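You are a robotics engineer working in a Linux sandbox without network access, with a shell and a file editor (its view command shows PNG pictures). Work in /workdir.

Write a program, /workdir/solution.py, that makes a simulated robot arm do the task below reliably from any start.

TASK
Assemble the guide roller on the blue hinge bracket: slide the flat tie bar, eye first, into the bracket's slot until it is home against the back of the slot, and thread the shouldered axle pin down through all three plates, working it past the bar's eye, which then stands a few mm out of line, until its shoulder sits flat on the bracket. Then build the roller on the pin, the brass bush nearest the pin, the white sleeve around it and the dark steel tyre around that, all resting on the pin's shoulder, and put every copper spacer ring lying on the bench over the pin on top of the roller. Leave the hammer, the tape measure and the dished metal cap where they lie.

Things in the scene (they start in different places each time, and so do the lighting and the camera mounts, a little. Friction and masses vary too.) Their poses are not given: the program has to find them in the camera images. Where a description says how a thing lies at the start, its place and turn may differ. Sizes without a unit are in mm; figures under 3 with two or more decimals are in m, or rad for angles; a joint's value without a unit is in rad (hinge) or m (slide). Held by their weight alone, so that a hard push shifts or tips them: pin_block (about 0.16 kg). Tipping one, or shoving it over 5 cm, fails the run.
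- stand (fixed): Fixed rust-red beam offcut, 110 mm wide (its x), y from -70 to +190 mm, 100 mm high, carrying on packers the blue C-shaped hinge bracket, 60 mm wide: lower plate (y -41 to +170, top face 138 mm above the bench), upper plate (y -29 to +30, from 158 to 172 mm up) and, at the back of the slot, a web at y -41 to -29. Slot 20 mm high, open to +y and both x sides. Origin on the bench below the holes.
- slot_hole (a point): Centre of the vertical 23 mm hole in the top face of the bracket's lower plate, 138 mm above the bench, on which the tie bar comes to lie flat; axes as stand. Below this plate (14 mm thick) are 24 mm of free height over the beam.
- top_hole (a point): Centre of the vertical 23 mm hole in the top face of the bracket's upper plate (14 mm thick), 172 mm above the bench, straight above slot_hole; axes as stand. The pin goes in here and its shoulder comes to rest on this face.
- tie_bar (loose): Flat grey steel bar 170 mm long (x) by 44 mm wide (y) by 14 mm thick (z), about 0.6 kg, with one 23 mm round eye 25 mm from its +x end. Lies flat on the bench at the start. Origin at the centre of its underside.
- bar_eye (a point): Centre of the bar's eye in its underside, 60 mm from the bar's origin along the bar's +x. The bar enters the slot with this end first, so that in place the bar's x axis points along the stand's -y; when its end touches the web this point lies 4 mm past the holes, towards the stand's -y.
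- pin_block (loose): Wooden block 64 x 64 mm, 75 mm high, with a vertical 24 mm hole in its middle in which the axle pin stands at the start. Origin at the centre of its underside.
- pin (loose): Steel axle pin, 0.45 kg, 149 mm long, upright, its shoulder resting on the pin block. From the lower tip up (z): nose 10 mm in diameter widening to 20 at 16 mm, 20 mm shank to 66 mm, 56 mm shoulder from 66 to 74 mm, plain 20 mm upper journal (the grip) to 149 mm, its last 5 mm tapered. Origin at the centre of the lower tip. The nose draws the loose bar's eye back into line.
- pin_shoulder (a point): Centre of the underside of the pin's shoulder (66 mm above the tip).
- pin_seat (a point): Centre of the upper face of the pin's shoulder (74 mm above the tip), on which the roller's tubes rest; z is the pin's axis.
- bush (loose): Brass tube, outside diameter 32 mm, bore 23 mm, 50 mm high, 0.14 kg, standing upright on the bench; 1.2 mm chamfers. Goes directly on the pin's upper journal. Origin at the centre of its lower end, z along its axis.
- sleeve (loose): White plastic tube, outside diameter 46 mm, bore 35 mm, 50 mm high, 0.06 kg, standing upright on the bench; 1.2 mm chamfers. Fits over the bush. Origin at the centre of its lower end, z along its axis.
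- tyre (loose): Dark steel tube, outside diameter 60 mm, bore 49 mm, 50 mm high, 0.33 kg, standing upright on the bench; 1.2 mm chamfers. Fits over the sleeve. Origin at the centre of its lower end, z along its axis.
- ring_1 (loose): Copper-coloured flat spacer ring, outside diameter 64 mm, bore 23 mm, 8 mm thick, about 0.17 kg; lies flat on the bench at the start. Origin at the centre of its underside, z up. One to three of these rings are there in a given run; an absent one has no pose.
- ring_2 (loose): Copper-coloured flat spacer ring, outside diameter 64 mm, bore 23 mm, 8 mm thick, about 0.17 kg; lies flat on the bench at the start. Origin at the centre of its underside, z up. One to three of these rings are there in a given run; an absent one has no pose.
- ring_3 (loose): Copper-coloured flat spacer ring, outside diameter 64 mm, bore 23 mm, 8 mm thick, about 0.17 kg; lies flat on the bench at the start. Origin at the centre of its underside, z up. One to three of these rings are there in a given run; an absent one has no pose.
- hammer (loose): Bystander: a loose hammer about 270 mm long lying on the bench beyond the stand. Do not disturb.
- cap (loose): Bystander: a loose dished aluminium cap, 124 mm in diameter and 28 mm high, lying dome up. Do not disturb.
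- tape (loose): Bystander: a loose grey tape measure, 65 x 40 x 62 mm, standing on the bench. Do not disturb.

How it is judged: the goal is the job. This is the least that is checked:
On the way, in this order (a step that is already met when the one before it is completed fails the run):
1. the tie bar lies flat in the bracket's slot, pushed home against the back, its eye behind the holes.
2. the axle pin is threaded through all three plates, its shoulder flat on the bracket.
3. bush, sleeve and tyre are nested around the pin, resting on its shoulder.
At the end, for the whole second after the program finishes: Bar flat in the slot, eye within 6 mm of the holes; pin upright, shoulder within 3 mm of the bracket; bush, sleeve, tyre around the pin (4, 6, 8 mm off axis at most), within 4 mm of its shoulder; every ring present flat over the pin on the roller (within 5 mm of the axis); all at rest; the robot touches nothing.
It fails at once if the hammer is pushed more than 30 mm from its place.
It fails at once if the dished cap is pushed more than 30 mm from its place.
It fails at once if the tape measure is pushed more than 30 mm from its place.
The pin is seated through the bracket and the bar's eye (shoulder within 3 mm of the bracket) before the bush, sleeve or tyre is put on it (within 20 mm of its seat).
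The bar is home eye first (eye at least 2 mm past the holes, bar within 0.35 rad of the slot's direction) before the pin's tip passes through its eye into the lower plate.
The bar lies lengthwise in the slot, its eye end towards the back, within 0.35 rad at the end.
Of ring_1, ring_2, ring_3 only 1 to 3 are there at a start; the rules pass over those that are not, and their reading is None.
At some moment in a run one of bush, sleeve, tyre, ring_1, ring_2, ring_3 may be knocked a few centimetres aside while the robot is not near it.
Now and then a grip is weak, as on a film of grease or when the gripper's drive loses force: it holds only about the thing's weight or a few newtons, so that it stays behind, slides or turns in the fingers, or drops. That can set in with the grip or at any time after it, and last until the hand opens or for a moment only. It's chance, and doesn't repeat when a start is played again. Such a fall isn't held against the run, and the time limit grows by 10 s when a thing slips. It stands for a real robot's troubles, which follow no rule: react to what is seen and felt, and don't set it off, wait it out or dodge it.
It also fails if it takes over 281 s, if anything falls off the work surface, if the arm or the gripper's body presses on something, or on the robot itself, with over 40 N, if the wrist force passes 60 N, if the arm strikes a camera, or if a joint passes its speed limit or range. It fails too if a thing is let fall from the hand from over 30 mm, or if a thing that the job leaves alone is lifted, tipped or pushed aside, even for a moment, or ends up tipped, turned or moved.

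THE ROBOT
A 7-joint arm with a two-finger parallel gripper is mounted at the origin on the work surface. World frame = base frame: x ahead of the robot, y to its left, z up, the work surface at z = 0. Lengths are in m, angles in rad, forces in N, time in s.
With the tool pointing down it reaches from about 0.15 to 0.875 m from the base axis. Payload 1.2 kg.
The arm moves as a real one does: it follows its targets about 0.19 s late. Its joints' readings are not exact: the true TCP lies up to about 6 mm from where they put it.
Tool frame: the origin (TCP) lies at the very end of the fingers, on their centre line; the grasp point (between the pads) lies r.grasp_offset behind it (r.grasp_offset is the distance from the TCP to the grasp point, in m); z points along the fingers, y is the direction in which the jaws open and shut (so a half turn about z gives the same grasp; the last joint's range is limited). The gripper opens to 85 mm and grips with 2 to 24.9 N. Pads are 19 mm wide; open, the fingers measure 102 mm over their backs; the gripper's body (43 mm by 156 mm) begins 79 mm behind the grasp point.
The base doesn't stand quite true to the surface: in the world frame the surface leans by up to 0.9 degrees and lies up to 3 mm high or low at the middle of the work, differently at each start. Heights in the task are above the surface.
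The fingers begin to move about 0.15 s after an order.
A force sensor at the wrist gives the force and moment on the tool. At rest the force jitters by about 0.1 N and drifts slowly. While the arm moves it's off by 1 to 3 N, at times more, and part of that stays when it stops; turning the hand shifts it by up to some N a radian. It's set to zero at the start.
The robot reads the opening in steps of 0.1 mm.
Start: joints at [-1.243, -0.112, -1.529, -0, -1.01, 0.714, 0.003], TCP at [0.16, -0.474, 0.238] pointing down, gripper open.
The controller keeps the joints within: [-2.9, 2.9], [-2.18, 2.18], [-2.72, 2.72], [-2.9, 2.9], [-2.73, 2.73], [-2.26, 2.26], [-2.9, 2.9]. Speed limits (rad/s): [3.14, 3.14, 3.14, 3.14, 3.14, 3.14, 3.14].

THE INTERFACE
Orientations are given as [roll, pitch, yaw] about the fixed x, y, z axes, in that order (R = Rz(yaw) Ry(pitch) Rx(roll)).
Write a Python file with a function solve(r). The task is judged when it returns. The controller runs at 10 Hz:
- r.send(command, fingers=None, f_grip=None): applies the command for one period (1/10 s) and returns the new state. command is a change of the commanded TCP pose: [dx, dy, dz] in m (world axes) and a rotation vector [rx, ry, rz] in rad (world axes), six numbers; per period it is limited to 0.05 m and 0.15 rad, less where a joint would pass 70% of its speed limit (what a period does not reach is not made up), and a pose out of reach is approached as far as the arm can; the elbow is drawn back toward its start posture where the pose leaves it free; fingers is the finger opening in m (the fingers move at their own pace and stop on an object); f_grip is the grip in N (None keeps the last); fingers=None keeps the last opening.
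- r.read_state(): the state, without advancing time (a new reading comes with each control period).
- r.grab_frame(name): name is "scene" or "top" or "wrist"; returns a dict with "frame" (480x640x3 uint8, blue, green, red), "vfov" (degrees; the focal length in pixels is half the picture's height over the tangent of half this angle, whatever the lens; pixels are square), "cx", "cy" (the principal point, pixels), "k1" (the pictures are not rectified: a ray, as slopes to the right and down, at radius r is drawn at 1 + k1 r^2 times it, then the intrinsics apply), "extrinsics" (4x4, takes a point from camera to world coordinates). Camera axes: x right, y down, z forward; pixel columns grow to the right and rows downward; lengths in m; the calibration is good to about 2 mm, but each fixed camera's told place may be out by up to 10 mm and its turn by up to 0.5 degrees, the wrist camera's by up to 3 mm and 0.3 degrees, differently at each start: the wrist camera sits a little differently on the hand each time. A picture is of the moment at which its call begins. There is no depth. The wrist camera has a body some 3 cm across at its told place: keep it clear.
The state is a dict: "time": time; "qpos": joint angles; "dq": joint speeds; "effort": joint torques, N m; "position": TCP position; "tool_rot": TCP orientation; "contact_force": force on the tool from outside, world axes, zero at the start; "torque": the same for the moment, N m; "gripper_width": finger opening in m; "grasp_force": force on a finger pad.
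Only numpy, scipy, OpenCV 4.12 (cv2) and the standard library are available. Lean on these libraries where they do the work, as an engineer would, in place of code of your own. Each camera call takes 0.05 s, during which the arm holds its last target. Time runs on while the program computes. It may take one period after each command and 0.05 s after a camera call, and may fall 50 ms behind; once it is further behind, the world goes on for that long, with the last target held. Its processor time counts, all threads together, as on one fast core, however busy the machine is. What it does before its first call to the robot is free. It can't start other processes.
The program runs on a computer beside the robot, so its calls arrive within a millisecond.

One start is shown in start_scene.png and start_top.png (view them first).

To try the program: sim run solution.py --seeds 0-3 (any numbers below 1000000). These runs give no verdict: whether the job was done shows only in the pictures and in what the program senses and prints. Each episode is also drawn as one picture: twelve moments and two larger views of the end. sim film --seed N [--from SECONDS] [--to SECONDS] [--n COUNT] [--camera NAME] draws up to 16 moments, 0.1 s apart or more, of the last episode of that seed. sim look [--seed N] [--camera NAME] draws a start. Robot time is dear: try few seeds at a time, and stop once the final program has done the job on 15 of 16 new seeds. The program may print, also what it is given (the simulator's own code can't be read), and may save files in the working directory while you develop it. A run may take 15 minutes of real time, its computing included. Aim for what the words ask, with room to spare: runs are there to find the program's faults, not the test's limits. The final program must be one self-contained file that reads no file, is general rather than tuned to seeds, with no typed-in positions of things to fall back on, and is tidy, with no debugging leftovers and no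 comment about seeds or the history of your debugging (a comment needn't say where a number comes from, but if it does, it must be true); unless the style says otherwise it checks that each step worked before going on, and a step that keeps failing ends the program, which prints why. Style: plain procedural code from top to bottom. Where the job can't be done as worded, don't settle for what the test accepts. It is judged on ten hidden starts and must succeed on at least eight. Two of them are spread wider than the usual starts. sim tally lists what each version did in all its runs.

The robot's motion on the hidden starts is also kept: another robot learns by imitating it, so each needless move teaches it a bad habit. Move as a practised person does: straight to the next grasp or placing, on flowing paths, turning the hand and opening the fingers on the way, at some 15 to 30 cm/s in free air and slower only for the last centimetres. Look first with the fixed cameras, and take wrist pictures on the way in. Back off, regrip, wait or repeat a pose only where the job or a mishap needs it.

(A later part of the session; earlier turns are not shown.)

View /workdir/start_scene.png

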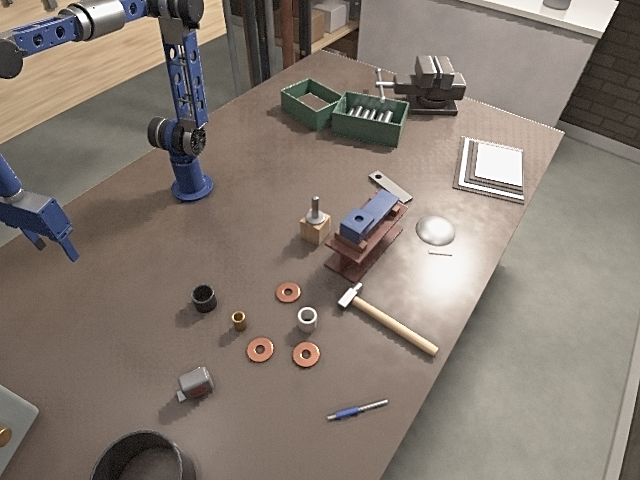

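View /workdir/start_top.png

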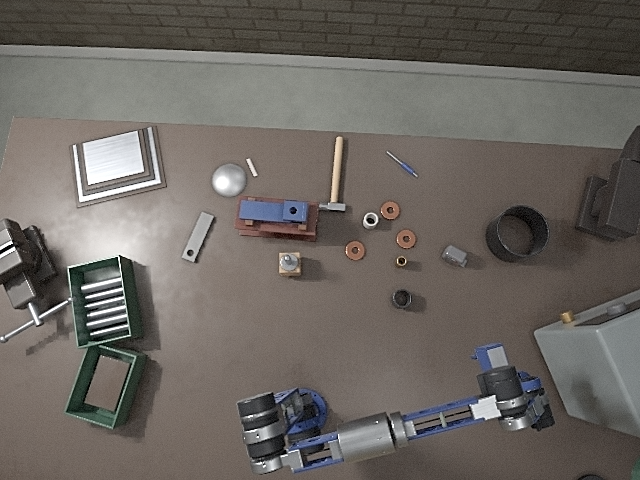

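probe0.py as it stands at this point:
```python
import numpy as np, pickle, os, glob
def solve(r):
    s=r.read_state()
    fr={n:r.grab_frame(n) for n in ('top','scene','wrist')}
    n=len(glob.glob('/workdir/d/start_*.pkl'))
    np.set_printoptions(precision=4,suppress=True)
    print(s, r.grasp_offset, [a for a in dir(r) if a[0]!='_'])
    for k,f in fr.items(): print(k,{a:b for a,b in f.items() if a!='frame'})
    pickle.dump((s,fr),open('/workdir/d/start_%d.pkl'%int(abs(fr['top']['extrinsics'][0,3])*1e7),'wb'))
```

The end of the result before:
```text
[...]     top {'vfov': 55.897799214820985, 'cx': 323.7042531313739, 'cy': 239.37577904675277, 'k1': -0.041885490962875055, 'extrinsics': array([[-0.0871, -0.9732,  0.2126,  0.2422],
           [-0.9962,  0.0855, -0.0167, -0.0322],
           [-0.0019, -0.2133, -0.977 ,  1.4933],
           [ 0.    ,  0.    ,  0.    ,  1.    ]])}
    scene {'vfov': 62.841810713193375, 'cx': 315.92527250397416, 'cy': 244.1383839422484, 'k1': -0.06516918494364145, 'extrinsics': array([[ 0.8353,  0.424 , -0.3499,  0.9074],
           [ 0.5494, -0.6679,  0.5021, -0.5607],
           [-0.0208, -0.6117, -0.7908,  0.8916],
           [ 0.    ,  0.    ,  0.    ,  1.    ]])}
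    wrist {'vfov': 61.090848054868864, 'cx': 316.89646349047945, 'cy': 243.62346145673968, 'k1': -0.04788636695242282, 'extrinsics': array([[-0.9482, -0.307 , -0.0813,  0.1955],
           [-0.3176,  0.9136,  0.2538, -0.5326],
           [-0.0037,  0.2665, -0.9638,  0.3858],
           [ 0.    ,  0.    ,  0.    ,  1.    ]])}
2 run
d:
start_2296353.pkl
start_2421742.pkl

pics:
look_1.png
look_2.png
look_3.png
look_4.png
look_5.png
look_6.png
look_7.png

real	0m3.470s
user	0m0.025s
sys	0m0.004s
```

```bash
cd /workdir; rm d/*; cat > probe0.py <<'E'
import numpy as np, pickle
def solve(r):
    s=r.read_state()
    fr={n:r.grab_frame(n) for n in ('top','scene','wrist')}
    k=int(abs(fr['top']['extrinsics'][0,3])*1e7)
    print(k)
    pickle.dump((s,fr),open('/workdir/d/start_%d.pkl'%k,'wb'))
E
sim run probe0.py --seeds 0-23 > o.txt; python3 - <<'E'
import re,os,pickle,cv2,numpy as np
t=open('o.txt').read()
for s,k in re.findall(r'seed (\d+):.*?printed:\s+(\d+)',t,re.S): os.rename(f'd/start_{k}.pkl',f'd/s{s}.pkl')
I=[pickle.load(open(f'd/s{s}.pkl','rb'))[1]['top']['frame'][100:380,110:530] for s in range(24)]
cv2.imwrite('m.png',np.vstack([np.hstack(I[i*4:i*4+4]) for i in range(6)]))
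I=[pickle.load(open(f'd/s{s}.pkl','rb'))[1]['scene']['frame'][130:430,120:520] for s in range(16)]
cv2.imwrite('m2.png',np.vstack([np.hstack(I[i*4:i*4+4]) for i in range(4)]))
E
```

View /workdir/m.png

View /workdir/m2.png

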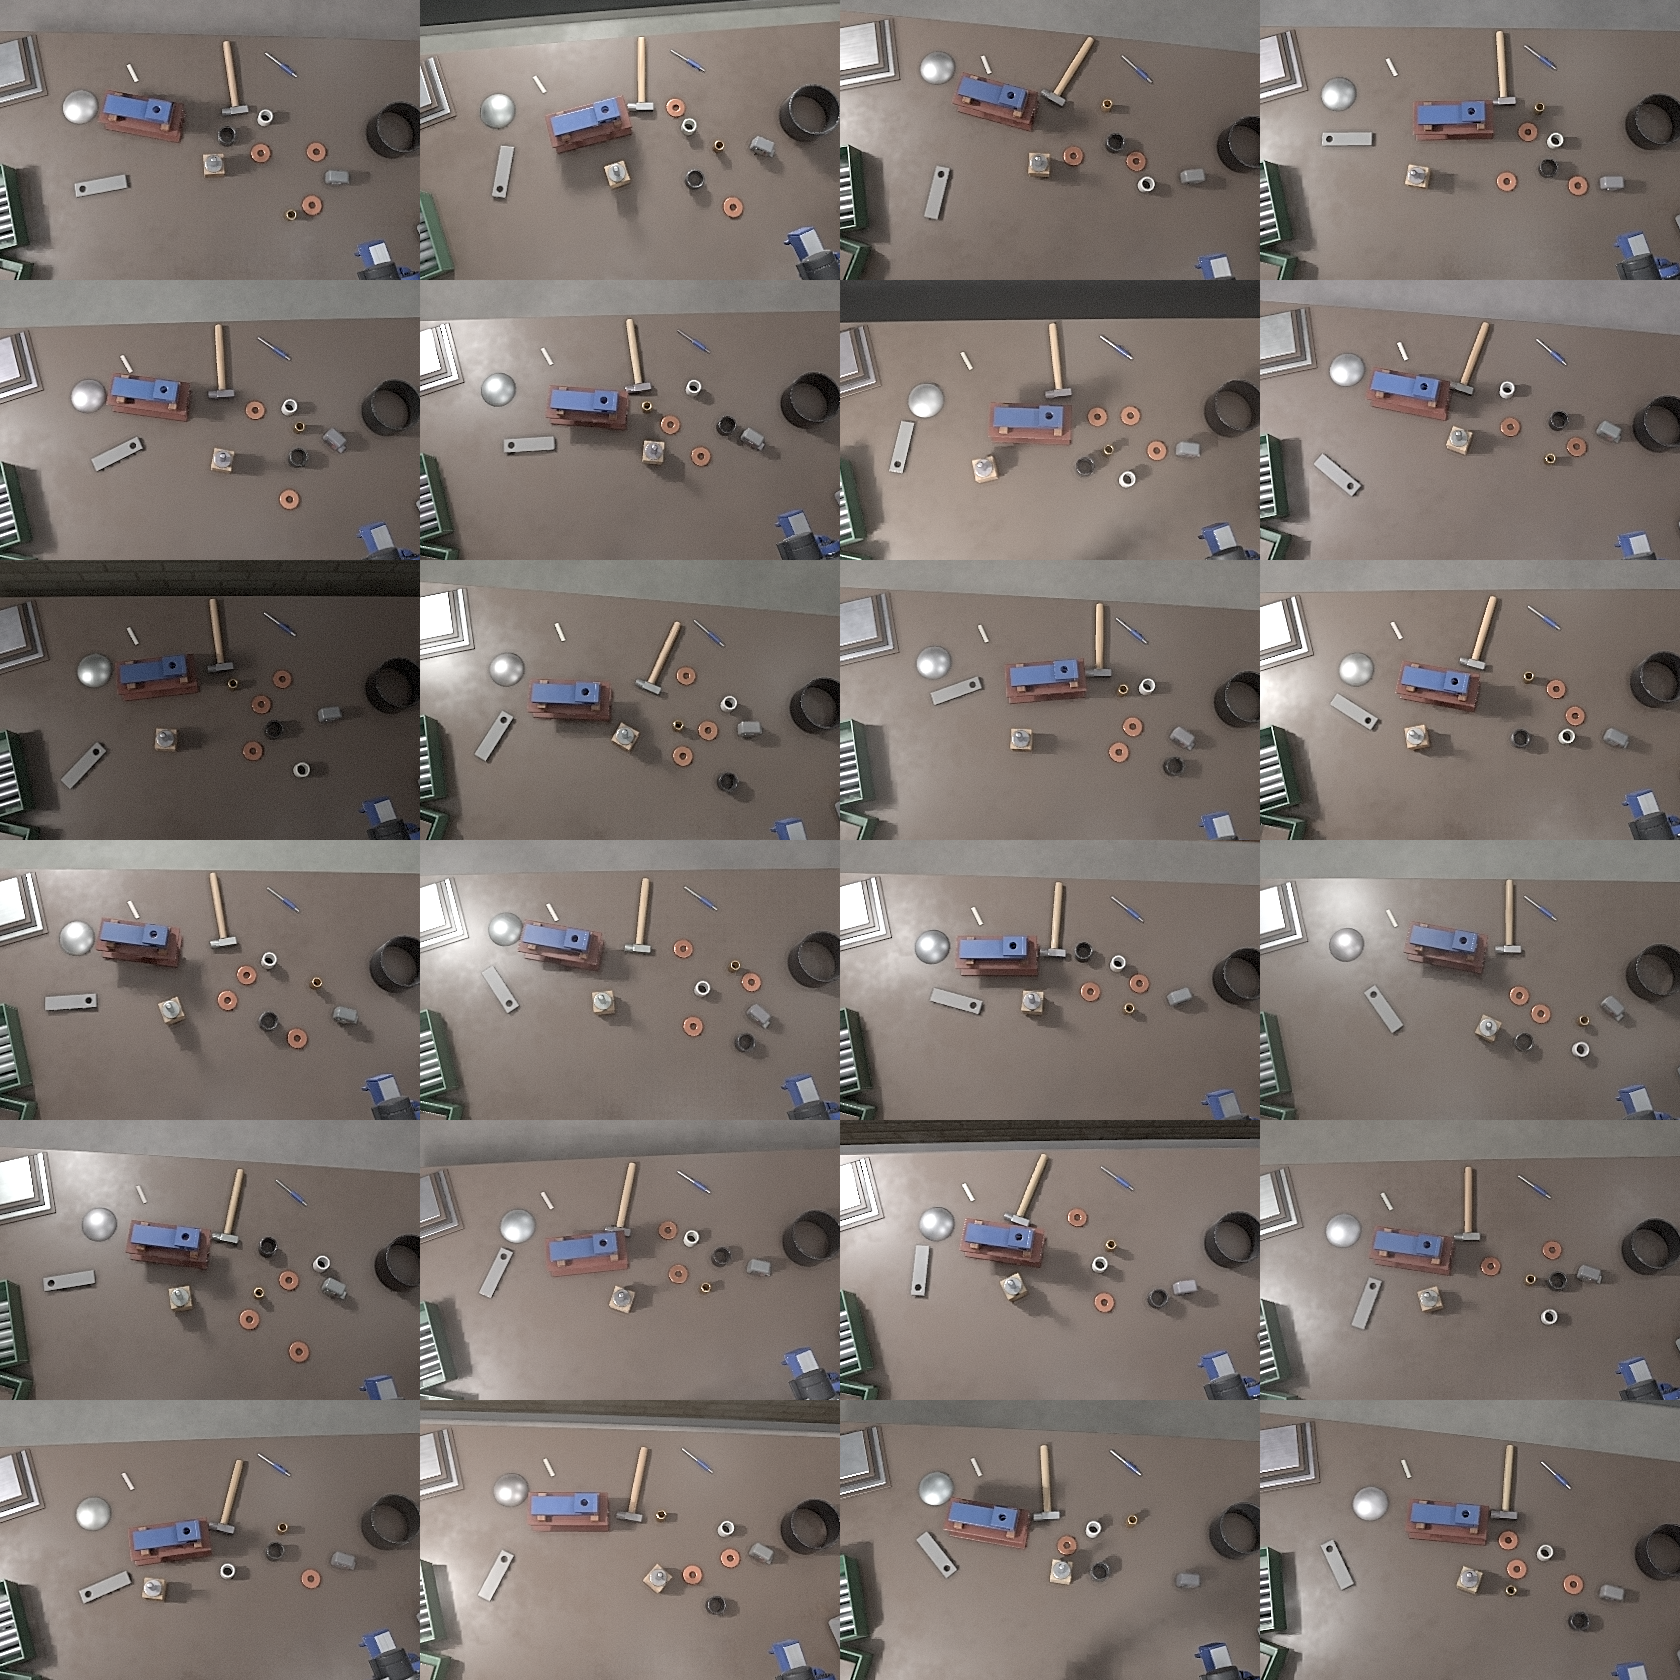

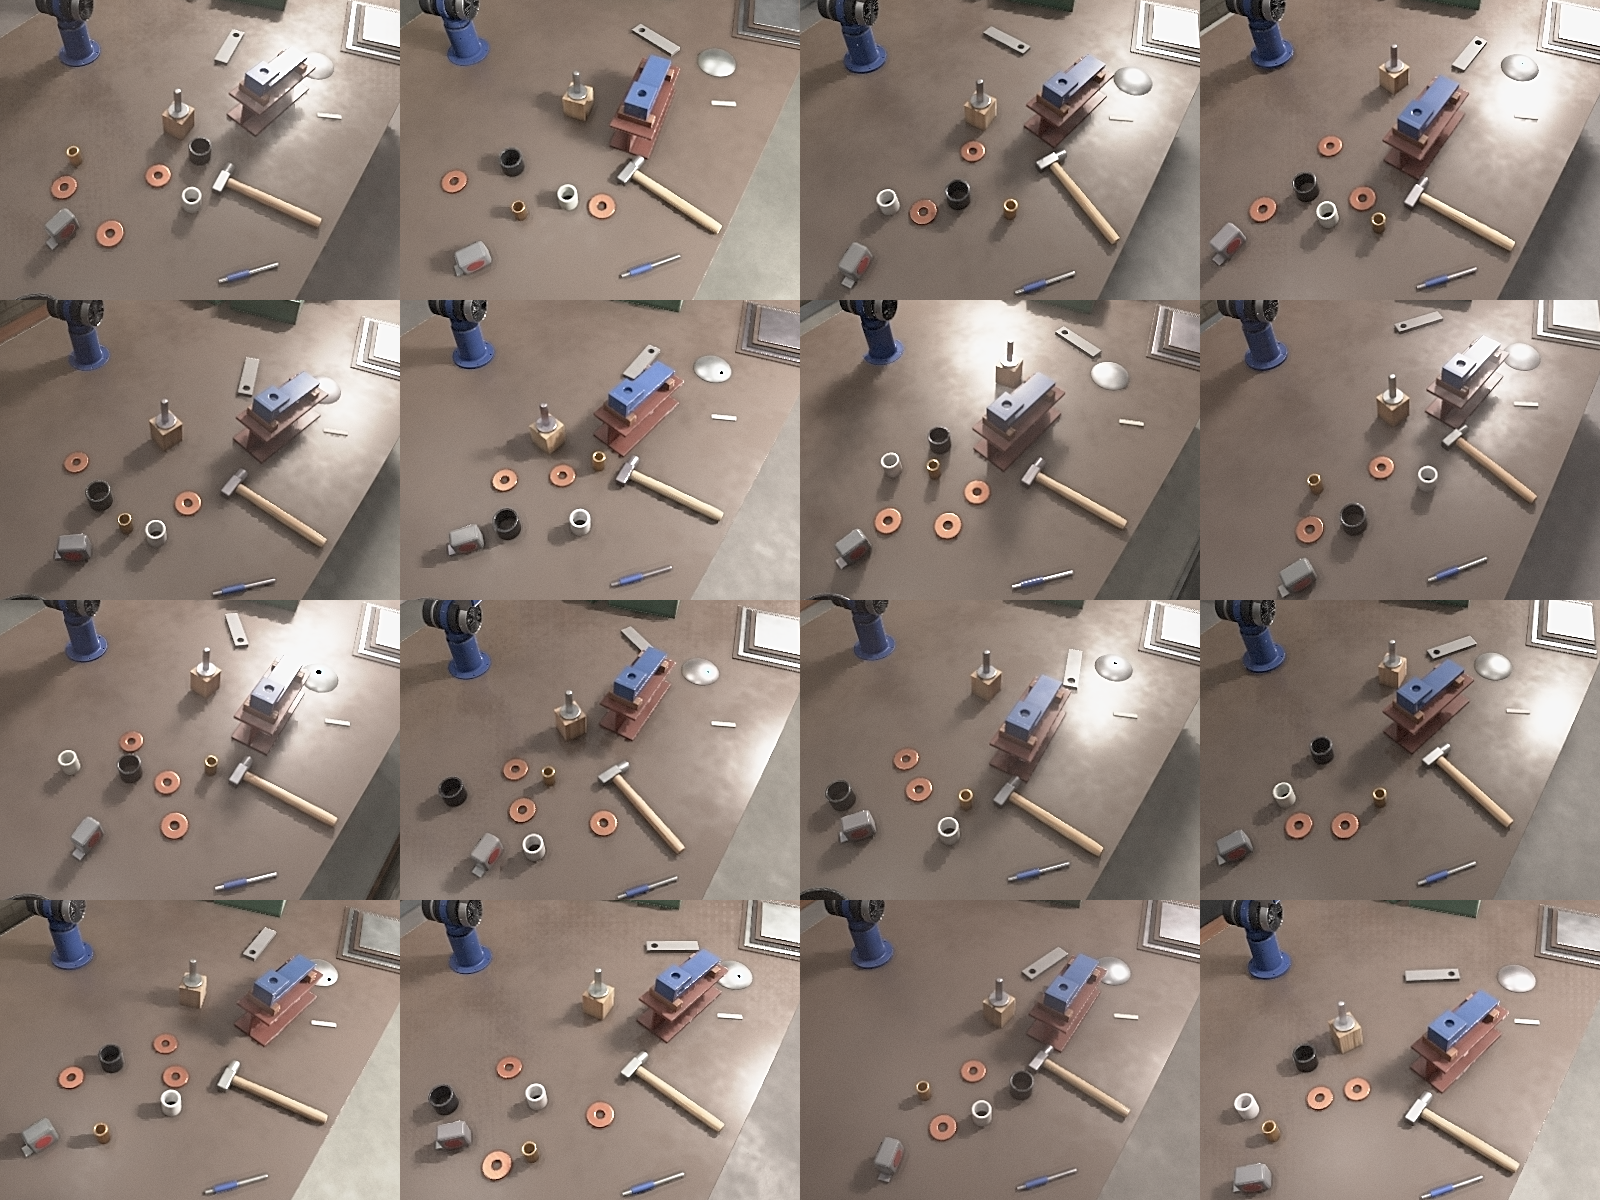

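```bash
cd /workdir; cat > cam.py <<'E'
import numpy as np, cv2, pickle
def project(f,P):
    T=f['extrinsics']; c=(np.asarray(P)-T[:3,3])@T[:3,:3]
    s=c[...,:2]/c[...,2:]; s=s*(1+f['k1']*(s*s).sum(-1,keepdims=True))
    return s*(240/np.tan(np.radians(f['vfov'])/2))+[f['cx'],f['cy']]
def ortho(f,z,x0=.05,x1=.85,y0=-.6,y1=.6,res=.002):
    X,Y=np.meshgrid(np.arange(x0,x1,res),np.arange(y0,y1,res),indexing='ij')
    uv=project(f,np.dstack([X,Y,X*0+z])).astype(np.float32)
    return cv2.remap(f['frame'],uv,None,cv2.INTER_CUBIC)
def load(s): return pickle.load(open(f'd/s{s}.pkl','rb'))
E
python3 -c "
from cam import *
cv2.imwrite('m.png',np.vstack([np.hstack([ortho(load(s)[1]['top'],.0,.15,.8,-.55,.55,.00125) for s in p]) for p in ((8,6),(13,17))]))"
```

View /workdir/m.png

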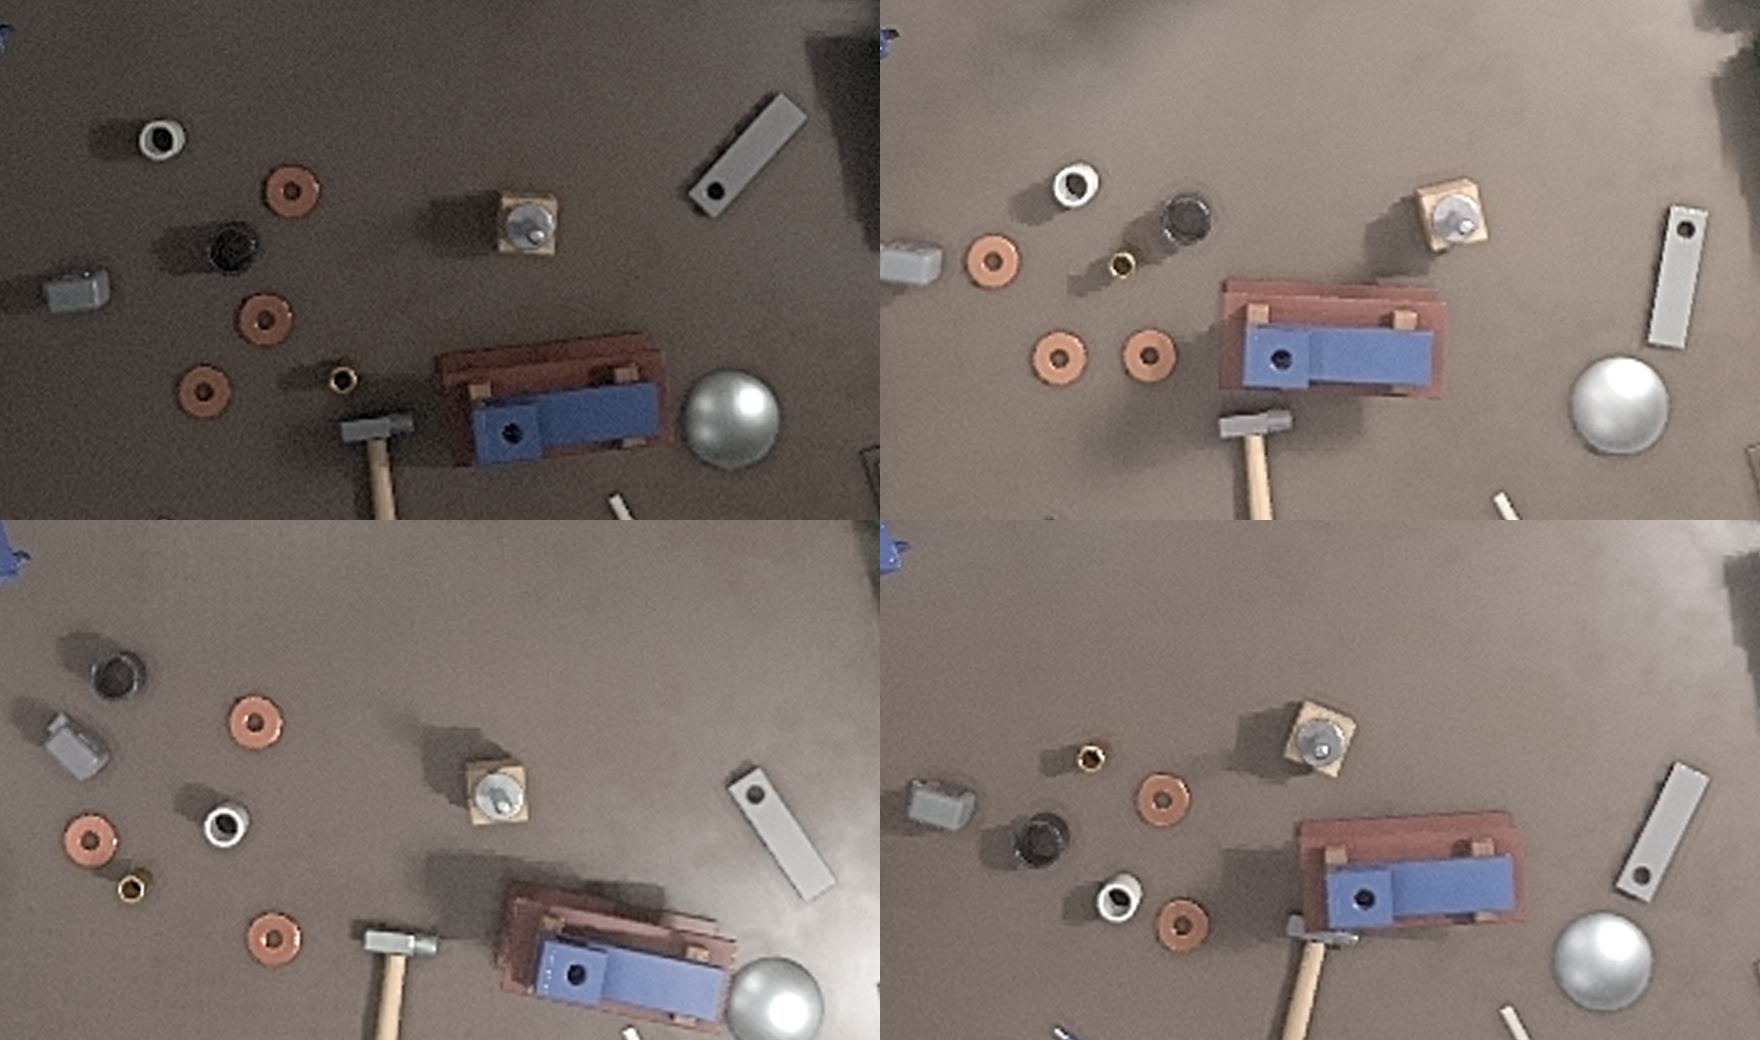

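```bash
cd /workdir; python3 -c "
from cam import *
out=[]
for s in (8,6,13,18):
    f=load(s)[1]['top']; im=f['frame']
    sm=cv2.GaussianBlur(im.astype(np.float32),(0,0),.7)
    bg=cv2.resize(cv2.medianBlur(cv2.resize(im,None,fx=.25,fy=.25,interpolation=cv2.INTER_AREA),21),(640,480)).astype(np.float32)
    L=np.log((sm+5)/(bg+5))
    F=[L.mean(2)*120+128,(L[...,2]-L[...,1])*300+128,(L[...,1]-L[...,0])*300+128]
    out.append(np.hstack([cv2.resize(np.clip(x,0,255)[110:360,130:510].astype(np.uint8),None,fx=1.6,fy=1.6) for x in F]))
cv2.imwrite('m.png',np.vstack(out))"
```

View /workdir/m.png

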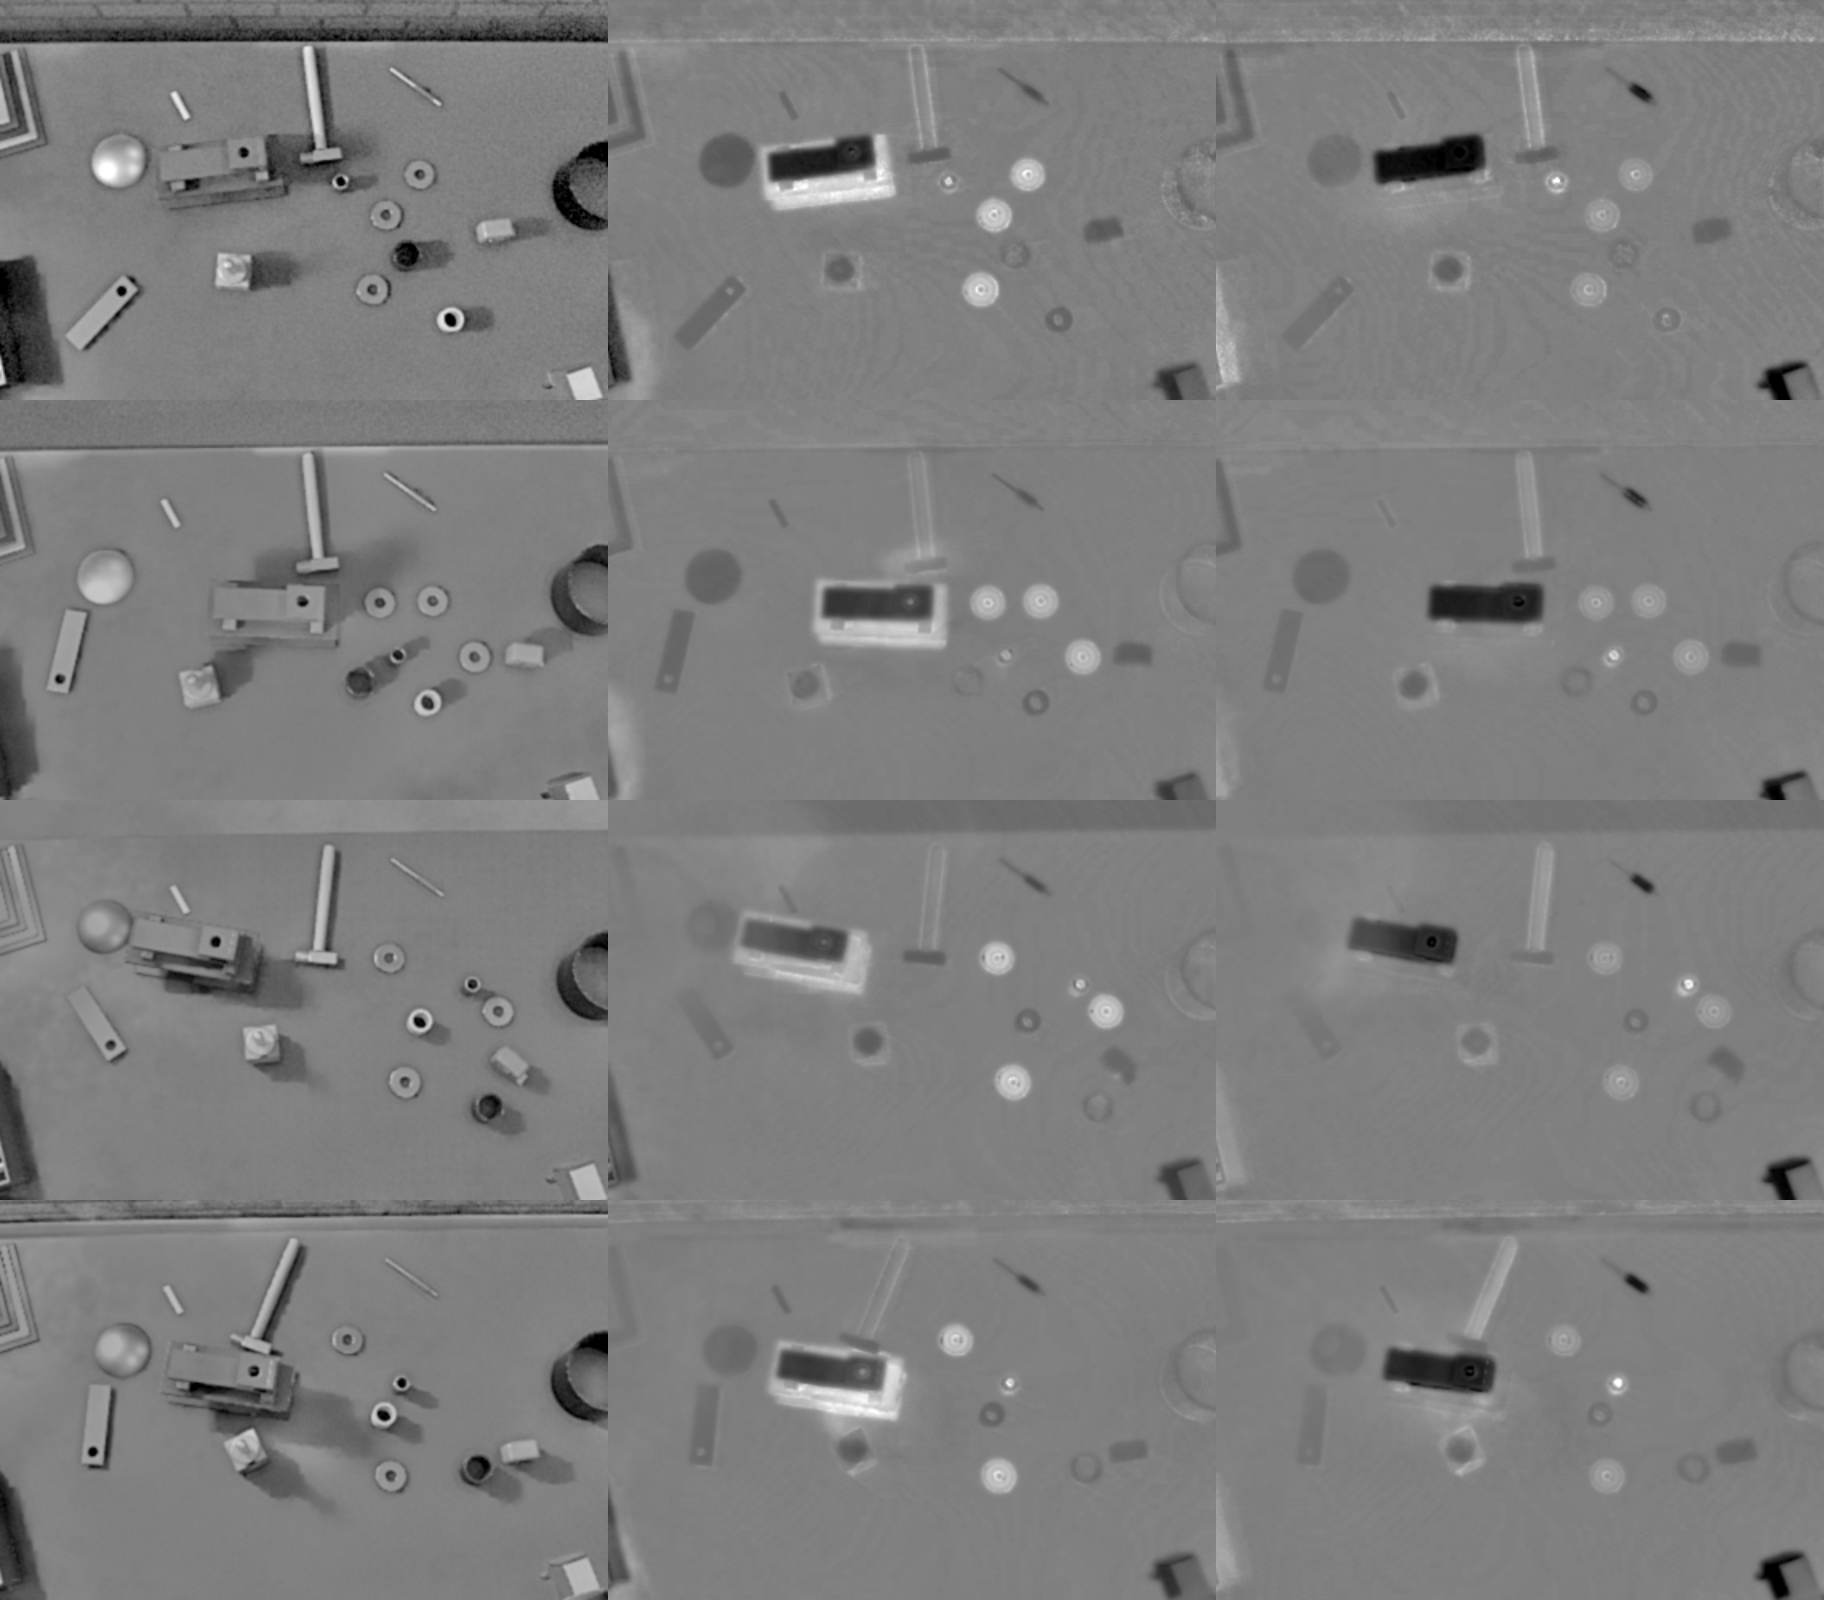

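```bash
cd /workdir; cat > coarse.py <<'E'
import numpy as np, cv2
from cam import project
MAP_RES=0.0025
MAP_X=np.arange(0.10,0.84,MAP_RES); MAP_Y=np.arange(-0.60,0.60,MAP_RES)
def bench_contrast(shot):
    im=shot['frame']
    small=cv2.resize(im,None,fx=.25,fy=.25,interpolation=cv2.INTER_AREA)
    bench=cv2.resize(cv2.medianBlur(small,21),(640,480)).astype(np.float32)
    log=cv2.log((cv2.GaussianBlur(im.astype(np.float32),(0,0),.6)+5)/(bench+5))
    return cv2.transform(log,np.array([[1/3,1/3,1/3],[0,-1,1],[-1,1,0]]))
def plan_view(shot,image,z):
    X,Y=np.meshgrid(MAP_X[::8],MAP_Y[::8],indexing='ij')
    X,Y=np.meshgrid(MAP_X,MAP_Y,indexing='ij')
    uv=project(shot,np.dstack([X,Y,np.full_like(X,z)])).astype(np.float32)
    return cv2.split(cv2.remap(image,uv,None,cv2.INTER_LINEAR))
def band(layer,r0,r1,sectors=1):
    n=int(r1/1000/MAP_RES)+1
    u,v=np.mgrid[-n:n+1,-n:n+1]*MAP_RES*1000
    rad=np.hypot(u,v)
    w=np.clip((rad-r0)/2.5+.5,0,1)*np.clip((r1-rad)/2.5+.5,0,1) if r0 else np.clip((r1-rad)/2.5+.5,0,1)
    which=((np.arctan2(v,u)/(2*np.pi)+.5)*sectors).astype(int)%sectors
    out=[cv2.filter2D(layer,-1,(w*(which==k)/(w*(which==k)).sum()).astype(np.float32)) for k in range(sectors)]
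    return out[0] if sectors==1 else np.array(out)
def peaks(score,n):
    score=score.copy(); out=[]
    for _ in range(n):
        _,v,_,(j,i)=cv2.minMaxLoc(score)
        out.append((v,np.array([MAP_X[i],MAP_Y[j]])))
        cv2.circle(score,(j,i),12,-9,-1)
    return out
def scores(shot,c,kind):
    if kind=='ring':
        l,r,y=plan_view(shot,c,.008)
        return np.minimum(band(r,14,28,4).min(0)-band(r,38,44),band(l,15,28)-band(l,0,8))
    if kind=='pin':
        l,r,y=plan_view(shot,c,.08)
        return np.minimum.reduce([3*(band(y,30,38,4).min(0)-band(y,0,22)),3*(band(r,30,38,4).min(0)-band(r,0,22)),band(l,0,30)-band(l,48,56)])
    l,r,y=plan_view(shot,c,.05)
    if kind=='bush':
        return np.minimum(3*(band(y,0,15)-band(y,26,32,4).max(0)),band(l,11,16,4).min(0)-band(l,0,8))
    if kind=='sleeve':
        rim=band(l,17.5,22.5,6).min(0)
        return np.minimum.reduce([rim-band(l,0,12),rim-band(l,32,38),.4-4*band(r,17,23)])
    if kind=='tyre':
        inner=band(l,0,22,4).max(0)
        return np.minimum(np.sort(band(l,36,42,8),0)[2]-inner,np.minimum(-inner,1-6*abs(band(y,0,28))))
def oriented(layer,xy,u,v):
    a=np.radians(np.arange(0,360,2.))[:,None]
    x=xy[0]+u*np.cos(a)-v*np.sin(a); y=xy[1]+u*np.sin(a)+v*np.cos(a)
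    return cv2.remap(layer,((y-MAP_Y[0])/MAP_RES).astype(np.float32),((x-MAP_X[0])/MAP_RES).astype(np.float32),cv2.INTER_LINEAR)
def find_strip(hole_score,layer,length,half):
    u=-np.linspace(.02,length,14); out=[]
    for v,xy in peaks(hole_score,8):
        side=[oriented(layer,xy,u,np.full_like(u,s*(half-.006)))-oriented(layer,xy,u,np.full_like(u,s*(half+.006))) for s in(-1,1)]
        fit=np.sort(np.hstack(side),1)[:,:20].mean(1)
        k=fit.argmax(); out.append((min(fit[k],v),xy,np.radians(2.*k)))
    return sorted(out,key=lambda t:-t[0])
def bar(shot,c):
    l,r,y=plan_view(shot,c,.014)
    return find_strip(band(l,14,20,4).min(0)-band(l,0,8),l-2*r,.135,.022)
def stand(shot,c):
    l,r,y=plan_view(shot,c,.172)
    return find_strip(np.minimum(band(l,15,25,4).min(0)-band(l,0,8),-band(r+y,15,25)),-r-y,.15,.030)
if __name__=='__main__':
    from cam import load
    import time
    for s in range(24):
        f=load(s)[1]['top'];t=time.time();c=bench_contrast(f);o=f'{s:2d} '
        im=f['frame'].copy()
        for k,n in(('ring',4),('pin',2),('bush',2),('sleeve',2),('tyre',2)):
            p=peaks(scores(f,c,k),n);o+=k+' '+' '.join('%.2f'%v for v,_ in p)+' '
            if k=='tyre':o+=str(p[0][1].round(2))+str(p[1][1].round(2))
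        for g in(bar,stand):
            p=g(f,c);o+=' %s %.2f %.2f %s %.0f'%(g.__name__,p[0][0],p[1][0],p[0][1].round(2),np.degrees(p[0][2]))
        print(o,'%.2f'%(time.time()-t))
E
python3 coarse.py
```

```text
 0 ring 0.18 0.17 0.16 0.10 pin 0.28 0.20 bush 0.65 0.16 sleeve 0.70 0.34 tyre 0.60 0.39 [ 0.59 -0.1 ][ 0.54 -0.6 ] bar 0.53 0.21 [0.39 0.38] 102 stand 0.50 0.14 [0.62 0.12] 264 0.49
 1 ring 0.17 0.16 0.12 0.10 pin 0.30 0.17 bush 0.65 0.14 sleeve 0.59 0.34 tyre 0.47 0.41 [ 0.41 -0.24][ 0.1  -0.55] bar 0.61 0.16 [0.44 0.4 ] 168 stand 0.33 0.17 [0.63 0.02] 286 0.45
 2 ring 0.17 0.17 0.10 0.09 pin 0.30 0.19 bush 0.64 0.13 sleeve 0.73 0.71 tyre 0.52 0.37 [ 0.58 -0.23][0.66 0.25] bar 0.67 0.15 [0.41 0.33] 356 stand 0.43 0.16 [0.65 0.11] 266 0.48
 3 ring 0.17 0.17 0.16 0.11 pin 0.20 0.20 bush 0.65 0.18 sleeve 0.68 0.39 tyre 0.67 0.51 [ 0.55 -0.6 ][ 0.6 -0.6] bar 0.47 0.19 [0.54 0.43] 92 stand 0.54 0.18 [ 0.59 -0.05] 274 0.44
 4 ring 0.15 0.15 0.12 0.09 pin 0.23 0.22 bush 0.70 0.15 sleeve 0.67 0.61 tyre 0.44 0.34 [0.65 0.22][ 0.44 -0.34] bar 0.62 0.19 [0.5  0.21] 294 stand 0.50 0.15 [0.64 0.08] 264 0.46
 5 ring 0.15 0.15 0.14 0.13 pin 0.21 0.13 bush 0.65 0.16 sleeve 0.67 0.60 tyre 0.55 0.49 [ 0.52 -0.37][0.41 0.6 ] bar 0.58 0.16 [0.49 0.35] 90 stand 0.46 0.04 [0.58 0.02] 264 0.43
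 6 ring 0.14 0.14 0.14 0.07 pin 0.18 0.13 bush 0.41 0.12 sleeve 0.55 0.31 tyre 0.41 0.34 [ 0.42 -0.17][ 0.55 -0.6 ] bar 0.62 0.21 [0.44 0.45] 170 stand 0.42 0.11 [ 0.56 -0.06] 270 0.46
 7 ring 0.16 0.16 0.09 0.09 pin 0.26 0.20 bush 0.49 0.10 sleeve 0.68 0.64 tyre 0.53 0.34 [ 0.6  -0.32][0.41 0.6 ] bar 0.47 0.18 [0.31 0.35] 236 stand 0.42 0.07 [0.62 0.12] 268 0.44
 8 ring 0.18 0.18 0.17 0.12 pin 0.31 0.20 bush 0.53 0.17 sleeve 0.72 0.45 tyre 0.72 0.65 [ 0.55 -0.6 ][ 0.45 -0.25] bar 0.74 0.18 [0.39 0.34] 318 stand 0.50 0.16 [0.64 0.07] 280 0.47
 9 ring 0.15 0.15 0.14 0.13 pin 0.30 0.15 bush 0.59 0.17 sleeve 0.64 0.47 tyre 0.61 0.36 [ 0.34 -0.36][ 0.56 -0.59] bar 0.75 0.14 [0.48 0.39] 336 stand 0.43 0.13 [0.56 0.1 ] 276 0.45
10 ring 0.16 0.15 0.10 0.09 pin 0.29 0.18 bush 0.58 0.15 sleeve 0.69 0.29 tyre 0.36 0.35 [ 0.54 -0.59][ 0.37 -0.44] bar 0.52 0.18 [0.6  0.26] 292 stand 0.48 0.14 [ 0.62 -0.05] 280 0.43
11 ring 0.17 0.15 0.13 0.10 pin 0.30 0.21 bush 0.77 0.16 sleeve 0.66 0.54 tyre 0.49 0.34 [ 0.4  -0.19][ 0.1  -0.55] bar 0.39 0.18 [0.46 0.32] 238 stand 0.49 0.16 [0.56 0.02] 264 0.45
12 ring 0.19 0.18 0.18 0.13 pin 0.22 0.12 bush 0.60 0.20 sleeve 0.68 0.45 tyre 0.49 0.47 [ 0.41 -0.21][0.66 0.29] bar 0.65 0.11 [0.48 0.38] 276 stand 0.32 0.13 [0.65 0.15] 268 0.45
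13 ring 0.18 0.18 0.17 0.09 pin 0.22 0.10 bush 0.50 0.12 sleeve 0.65 0.36 tyre 0.36 0.33 [0.4 0.6][ 0.34 -0.4 ] bar 0.26 0.11 [0.49 0.39] 214 stand 0.26 0.10 [0.67 0.14] 264 0.43
14 ring 0.17 0.17 0.14 0.13 pin 0.25 0.12 bush 0.58 0.15 sleeve 0.65 0.45 tyre 0.57 0.49 [ 0.69 -0.12][0.38 0.6 ] bar 0.48 0.13 [0.48 0.24] 258 stand 0.39 0.05 [0.64 0.1 ] 274 0.45
15 ring 0.16 0.16 0.08 0.08 pin 0.25 0.11 bush 0.54 0.12 sleeve 0.61 0.32 tyre 0.36 0.29 [ 0.1  -0.53][0.26 0.56] bar 0.48 0.11 [0.53 0.29] 36 stand 0.27 0.10 [ 0.67 -0.03] 264 0.43
16 ring 0.19 0.18 0.17 0.11 pin 0.25 0.13 bush 0.67 0.14 sleeve 0.68 0.35 tyre 0.89 0.80 [ 0.55 -0.6 ][ 0.64 -0.22] bar 0.66 0.18 [0.46 0.49] 102 stand 0.36 0.14 [0.6  0.04] 272 0.45
17 ring 0.15 0.15 0.09 0.06 pin 0.23 0.16 bush 0.54 0.09 sleeve 0.60 0.32 tyre 0.38 0.30 [ 0.55 -0.35][0.74 0.6 ] bar 0.57 0.17 [0.59 0.4 ] 334 stand 0.41 0.12 [0.58 0.04] 278 0.48
18 ring 0.17 0.17 0.14 0.12 pin 0.29 0.16 bush 0.75 0.17 sleeve 0.66 0.47 tyre 0.39 0.34 [ 0.41 -0.39][0.59 0.18] bar 0.52 0.14 [0.47 0.4 ] 176 stand 0.44 0.05 [0.59 0.05] 264 0.46
19 ring 0.19 0.19 0.08 0.08 pin 0.22 0.18 bush 0.70 0.09 sleeve 0.67 0.45 tyre 0.35 0.29 [ 0.5  -0.33][ 0.59 -0.56] bar 0.50 0.15 [0.5  0.29] 344 stand 0.44 0.13 [0.6  0.09] 264 0.44
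20 ring 0.16 0.12 0.12 0.09 pin 0.27 0.18 bush 0.62 0.12 sleeve 0.71 0.35 tyre 0.45 0.35 [ 0.56 -0.6 ][ 0.61 -0.6 ] bar 0.66 0.17 [0.4  0.36] 112 stand 0.47 0.19 [0.56 0.03] 280 0.46
21 ring 0.16 0.15 0.08 0.07 pin 0.26 0.18 bush 0.53 0.15 sleeve 0.53 0.29 tyre 0.38 0.30 [ 0.34 -0.33][ 0.1  -0.55] bar 0.50 0.15 [0.48 0.38] 336 stand 0.39 0.15 [0.65 0.1 ] 276 0.44
22 ring 0.17 0.11 0.11 0.08 pin 0.28 0.18 bush 0.67 0.06 sleeve 0.72 0.41 tyre 0.47 0.31 [ 0.44 -0.21][ 0.54 -0.6 ] bar 0.71 0.24 [0.43 0.3 ] 222 stand 0.48 0.09 [0.57 0.1 ] 266 0.45
23 ring 0.17 0.17 0.17 0.10 pin 0.19 0.18 bush 0.67 0.20 sleeve 0.69 0.22 tyre 0.53 0.50 [ 0.34 -0.4 ][ 0.55 -0.6 ] bar 0.47 0.17 [0.49 0.44] 36 stand 0.46 0.13 [ 0.61 -0.01] 276 0.45
```

```bash
cd /workdir; python3 - <<'E'
s=open('coarse.py').read()
a=s.index('def scores'); b=s.index('def oriented')
s=s[:a]+'''def scores(shot,c,kind):
    if kind=='ring':
        l,r,y=plan_view(shot,c,.008)
        cues=[(band(r,14,28,4).min(0)-np.sort(band(r,38,44,8),0)[-3])/.25,(band(l,15,28)-band(l,0,8))/.25, band(y,14,28,4).min(0)/.08]
    elif kind=='pin':
        l,r,y=plan_view(shot,c,.08)
        cues=[(band(y,30,38,4).min(0)-band(y,0,22))/.09,(band(r,30,38,4).min(0)-band(r,0,22))/.09,(band(l,0,30)-band(l,48,56))/.35,band(y,30,38)/.03]
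    else:
      l,r,y=plan_view(shot,c,.05)
      if kind=='bush':
        cues=[(band(y,0,15)-band(y,26,32,4).max(0))/.2,(band(l,11,16,4).min(0)-band(l,0,8))/.6]
      if kind=='sleeve':
        rim=band(l,17.5,22.5,6).min(0)
        cues=[(rim-band(l,0,12))/.8,(rim-np.sort(band(l,32,38,8),0)[-2])/.55,rim/.5,-band(r,17,23)/.06]
      if kind=='tyre':
        inner=band(l,10,23,8); outer=band(l,36,42,8)
        cues=[np.sort(outer-inner,0)[1]/.4,-inner.max(0)/.4,(band(l,25,30)-band(l,17,23))/.12,2-8*abs(band(y,0,28)),2-8*abs(band(r,0,28)),2-5*abs(np.median(outer,0))]
    global CU; CU=cues
    return np.minimum.reduce(cues)
'''+s[b:]
s=s.replace("if k=='tyre':o+=str(p[0][1].round(2))+str(p[1][1].round(2))","if k in sys.argv:o+=str([[round(float(q[round((pp[1][0]-.1)/MAP_RES),round((pp[1][1]+.6)/MAP_RES)]),1) for q in CU]+list(map(float,pp[1].round(2))) for pp in p[:2]])").replace("import time","import time,sys").replace("for g in(bar,stand)","for g in()")
open('coarse.py','w').write(s)
E
python3 coarse.py tyre
```

```text
 0 ring 0.70 0.66 0.63 0.18 pin 1.02 0.22 bush 1.09 0.27 sleeve 1.04 0.42 tyre 1.00 0.72 [[1.0, 1.1, 1.3, 1.7, 1.7, 1.4, 0.57, -0.1], [0.7, 1.0, 2.0, 1.4, 1.4, 1.2, 0.21, 0.54]] 0.61
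 1 ring 0.66 0.62 0.38 0.27 pin 1.12 0.16 bush 1.09 0.23 sleeve 0.84 0.14 tyre 1.08 0.86 [[1.1, 1.2, 3.2, 1.4, 1.6, 1.1, 0.1, -0.55], [0.9, 0.9, 1.8, 1.8, 1.8, 1.9, 0.42, -0.24]] 0.56
 2 ring 0.69 0.66 0.24 0.20 pin 0.99 0.20 bush 1.06 0.22 sleeve 1.17 0.55 tyre 1.31 0.75 [[1.3, 1.3, 2.3, 1.7, 1.8, 1.5, 0.58, -0.23], [0.9, 0.7, 1.1, 1.9, 1.9, 1.4, 0.76, 0.59]] 0.58
 3 ring 0.67 0.64 0.62 0.17 pin 0.74 0.23 bush 1.08 0.30 sleeve 1.04 0.48 tyre 1.16 0.58 [[1.2, 1.5, 2.1, 1.8, 1.8, 1.4, 0.44, -0.31], [0.6, 0.6, 1.2, 2.0, 2.0, 2.0, 0.53, -0.39]] 0.57
 4 ring 0.58 0.56 0.12 0.10 pin 0.87 0.07 bush 1.16 0.25 sleeve 1.06 0.71 tyre 0.81 0.57 [[0.8, 1.2, 1.5, 1.8, 1.7, 1.2, 0.44, -0.33], [0.6, 0.9, 2.0, 1.3, 1.0, 0.8, 0.11, 0.52]] 0.57
 5 ring 0.62 0.59 0.17 0.13 pin 0.76 0.18 bush 1.09 0.26 sleeve 1.04 0.50 tyre 1.25 0.71 [[1.3, 1.4, 3.8, 1.9, 2.0, 1.4, 0.53, -0.38], [0.7, 0.9, 1.1, 1.9, 1.9, 1.2, 0.51, -0.36]] 0.57
 6 ring 0.57 0.55 0.53 0.11 pin 0.68 0.11 bush 0.69 0.21 sleeve 0.87 0.33 tyre 0.98 0.50 [[1.0, 1.2, 2.0, 1.8, 1.9, 1.7, 0.42, -0.16], [0.5, 0.5, 1.3, 2.0, 2.0, 1.9, 0.4, -0.35]] 0.54
 7 ring 0.64 0.61 0.15 0.08 pin 0.97 0.07 bush 0.81 0.17 sleeve 0.97 0.84 tyre 1.10 0.83 [[1.1, 1.1, 2.2, 1.7, 1.9, 1.2, 0.6, -0.32], [0.8, 1.5, 2.2, 1.5, 1.7, 0.8, 0.2, 0.54]] 0.57
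 8 ring 0.72 0.69 0.68 0.19 pin 1.05 0.23 bush 0.88 0.28 sleeve 1.28 0.13 tyre 1.49 0.72 [[1.5, 1.7, 1.6, 1.8, 1.8, 1.5, 0.45, -0.25], [0.7, 1.0, 1.2, 1.5, 1.6, 1.1, 0.13, 0.51]] 0.56
 9 ring 0.60 0.59 0.57 0.12 pin 1.10 0.16 bush 0.99 0.29 sleeve 0.99 0.33 tyre 1.39 0.64 [[1.4, 1.8, 3.0, 1.7, 1.8, 1.4, 0.34, -0.36], [0.7, 0.6, 0.8, 2.0, 2.0, 1.9, 0.56, -0.4]] 0.55
10 ring 0.61 0.60 0.20 0.16 pin 0.89 0.18 bush 0.96 0.25 sleeve 1.04 0.31 tyre 0.90 0.68 [[0.9, 1.1, 2.0, 1.9, 1.8, 1.4, 0.36, -0.42], [0.7, 0.7, 1.3, 2.0, 2.0, 1.0, 0.6, -0.57]] 0.58
11 ring 0.66 0.60 0.22 0.19 pin 1.12 0.33 bush 1.28 0.27 sleeve 1.00 0.57 tyre 1.07 0.64 [[1.1, 1.5, 4.4, 1.7, 1.8, 1.4, 0.4, -0.19], [0.6, 1.3, 0.8, 1.6, 1.9, 0.9, 0.1, 0.5]] 0.58
12 ring 0.74 0.71 0.69 0.17 pin 0.83 0.32 bush 1.00 0.33 sleeve 1.03 0.22 tyre 1.06 0.74 [[1.1, 1.5, 3.0, 1.7, 1.7, 1.7, 0.41, -0.21], [0.7, 1.0, 1.4, 1.9, 1.7, 0.8, 0.18, 0.55]] 0.57
13 ring 0.69 0.68 0.67 0.17 pin 0.82 0.21 bush 0.84 0.20 sleeve 1.02 0.23 tyre 0.97 0.91 [[1.0, 1.3, 3.1, 1.8, 1.9, 1.0, 0.34, -0.4], [0.9, 0.9, 2.0, 1.8, 1.2, 0.9, 0.62, 0.24]] 0.59
14 ring 0.66 0.64 0.14 0.14 pin 0.93 0.11 bush 0.97 0.26 sleeve 0.99 0.33 tyre 1.12 0.79 [[1.2, 1.1, 2.8, 1.8, 1.9, 2.0, 0.69, -0.12], [0.8, 0.8, 1.1, 1.4, 1.4, 1.4, 0.1, -0.56]] 0.57
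15 ring 0.63 0.60 0.13 0.12 pin 0.94 0.10 bush 0.90 0.20 sleeve 0.93 0.14 tyre 0.70 0.62 [[0.7, 0.9, 0.7, 1.6, 1.2, 1.4, 0.1, 0.51], [0.6, 1.0, 1.6, 1.9, 1.8, 1.2, 0.37, -0.21]] 0.58
16 ring 0.74 0.70 0.68 0.21 pin 0.94 0.16 bush 1.11 0.24 sleeve 1.10 0.40 tyre 1.17 0.76 [[1.2, 1.4, 4.1, 1.8, 2.0, 1.5, 0.64, -0.22], [0.8, 1.6, 1.2, 1.9, 1.6, 1.2, 0.56, -0.59]] 0.59
17 ring 0.59 0.59 0.16 0.10 pin 0.81 0.04 bush 0.90 0.16 sleeve 0.93 0.37 tyre 0.83 0.61 [[0.8, 1.0, 0.9, 1.8, 1.9, 1.3, 0.54, -0.34], [0.6, 0.8, 0.9, 1.8, 1.8, 1.8, 0.74, 0.6]] 0.59
18 ring 0.67 0.65 0.13 0.13 pin 1.08 0.08 bush 1.25 0.29 sleeve 0.89 0.59 tyre 0.98 0.58 [[1.0, 1.2, 2.4, 1.7, 1.8, 1.3, 0.41, -0.39], [0.6, 0.6, 1.2, 1.5, 1.0, 1.1, 0.59, 0.18]] 0.56
19 ring 0.76 0.73 0.13 0.12 pin 0.83 0.15 bush 1.17 0.15 sleeve 1.05 0.56 tyre 1.02 0.66 [[1.1, 1.1, 1.5, 1.8, 1.8, 1.0, 0.5, -0.33], [0.7, 0.7, 1.8, 1.5, 1.5, 1.6, 0.13, -0.52]] 0.58
20 ring 0.62 0.19 0.18 0.16 pin 0.98 0.21 bush 1.03 0.20 sleeve 1.10 0.37 tyre 0.86 0.76 [[0.9, 1.2, 1.6, 1.9, 1.8, 1.1, 0.53, -0.28], [0.8, 0.9, 1.7, 1.3, 1.2, 0.8, 0.11, 0.51]] 0.61
21 ring 0.60 0.58 0.14 0.08 pin 0.94 0.10 bush 0.88 0.25 sleeve 0.81 0.35 tyre 1.04 0.63 [[1.0, 1.3, 3.6, 1.7, 1.8, 1.3, 0.35, -0.33], [0.6, 0.7, 1.4, 1.5, 1.5, 1.8, 0.1, -0.55]] 0.57
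22 ring 0.64 0.15 0.14 0.13 pin 0.91 0.18 bush 1.11 0.09 sleeve 1.13 0.27 tyre 1.11 0.52 [[1.1, 1.5, 3.1, 1.7, 1.7, 1.3, 0.44, -0.21], [0.6, 0.5, 1.9, 2.0, 2.0, 2.0, 0.61, -0.22]] 0.56
23 ring 0.68 0.64 0.63 0.14 pin 0.71 0.11 bush 1.11 0.33 sleeve 1.08 0.36 tyre 1.20 1.20 [[1.2, 1.5, 2.4, 1.7, 1.8, 1.4, 0.34, -0.4], [1.2, 1.3, 3.3, 1.4, 1.2, 1.5, 0.21, 0.54]] 0.57
```

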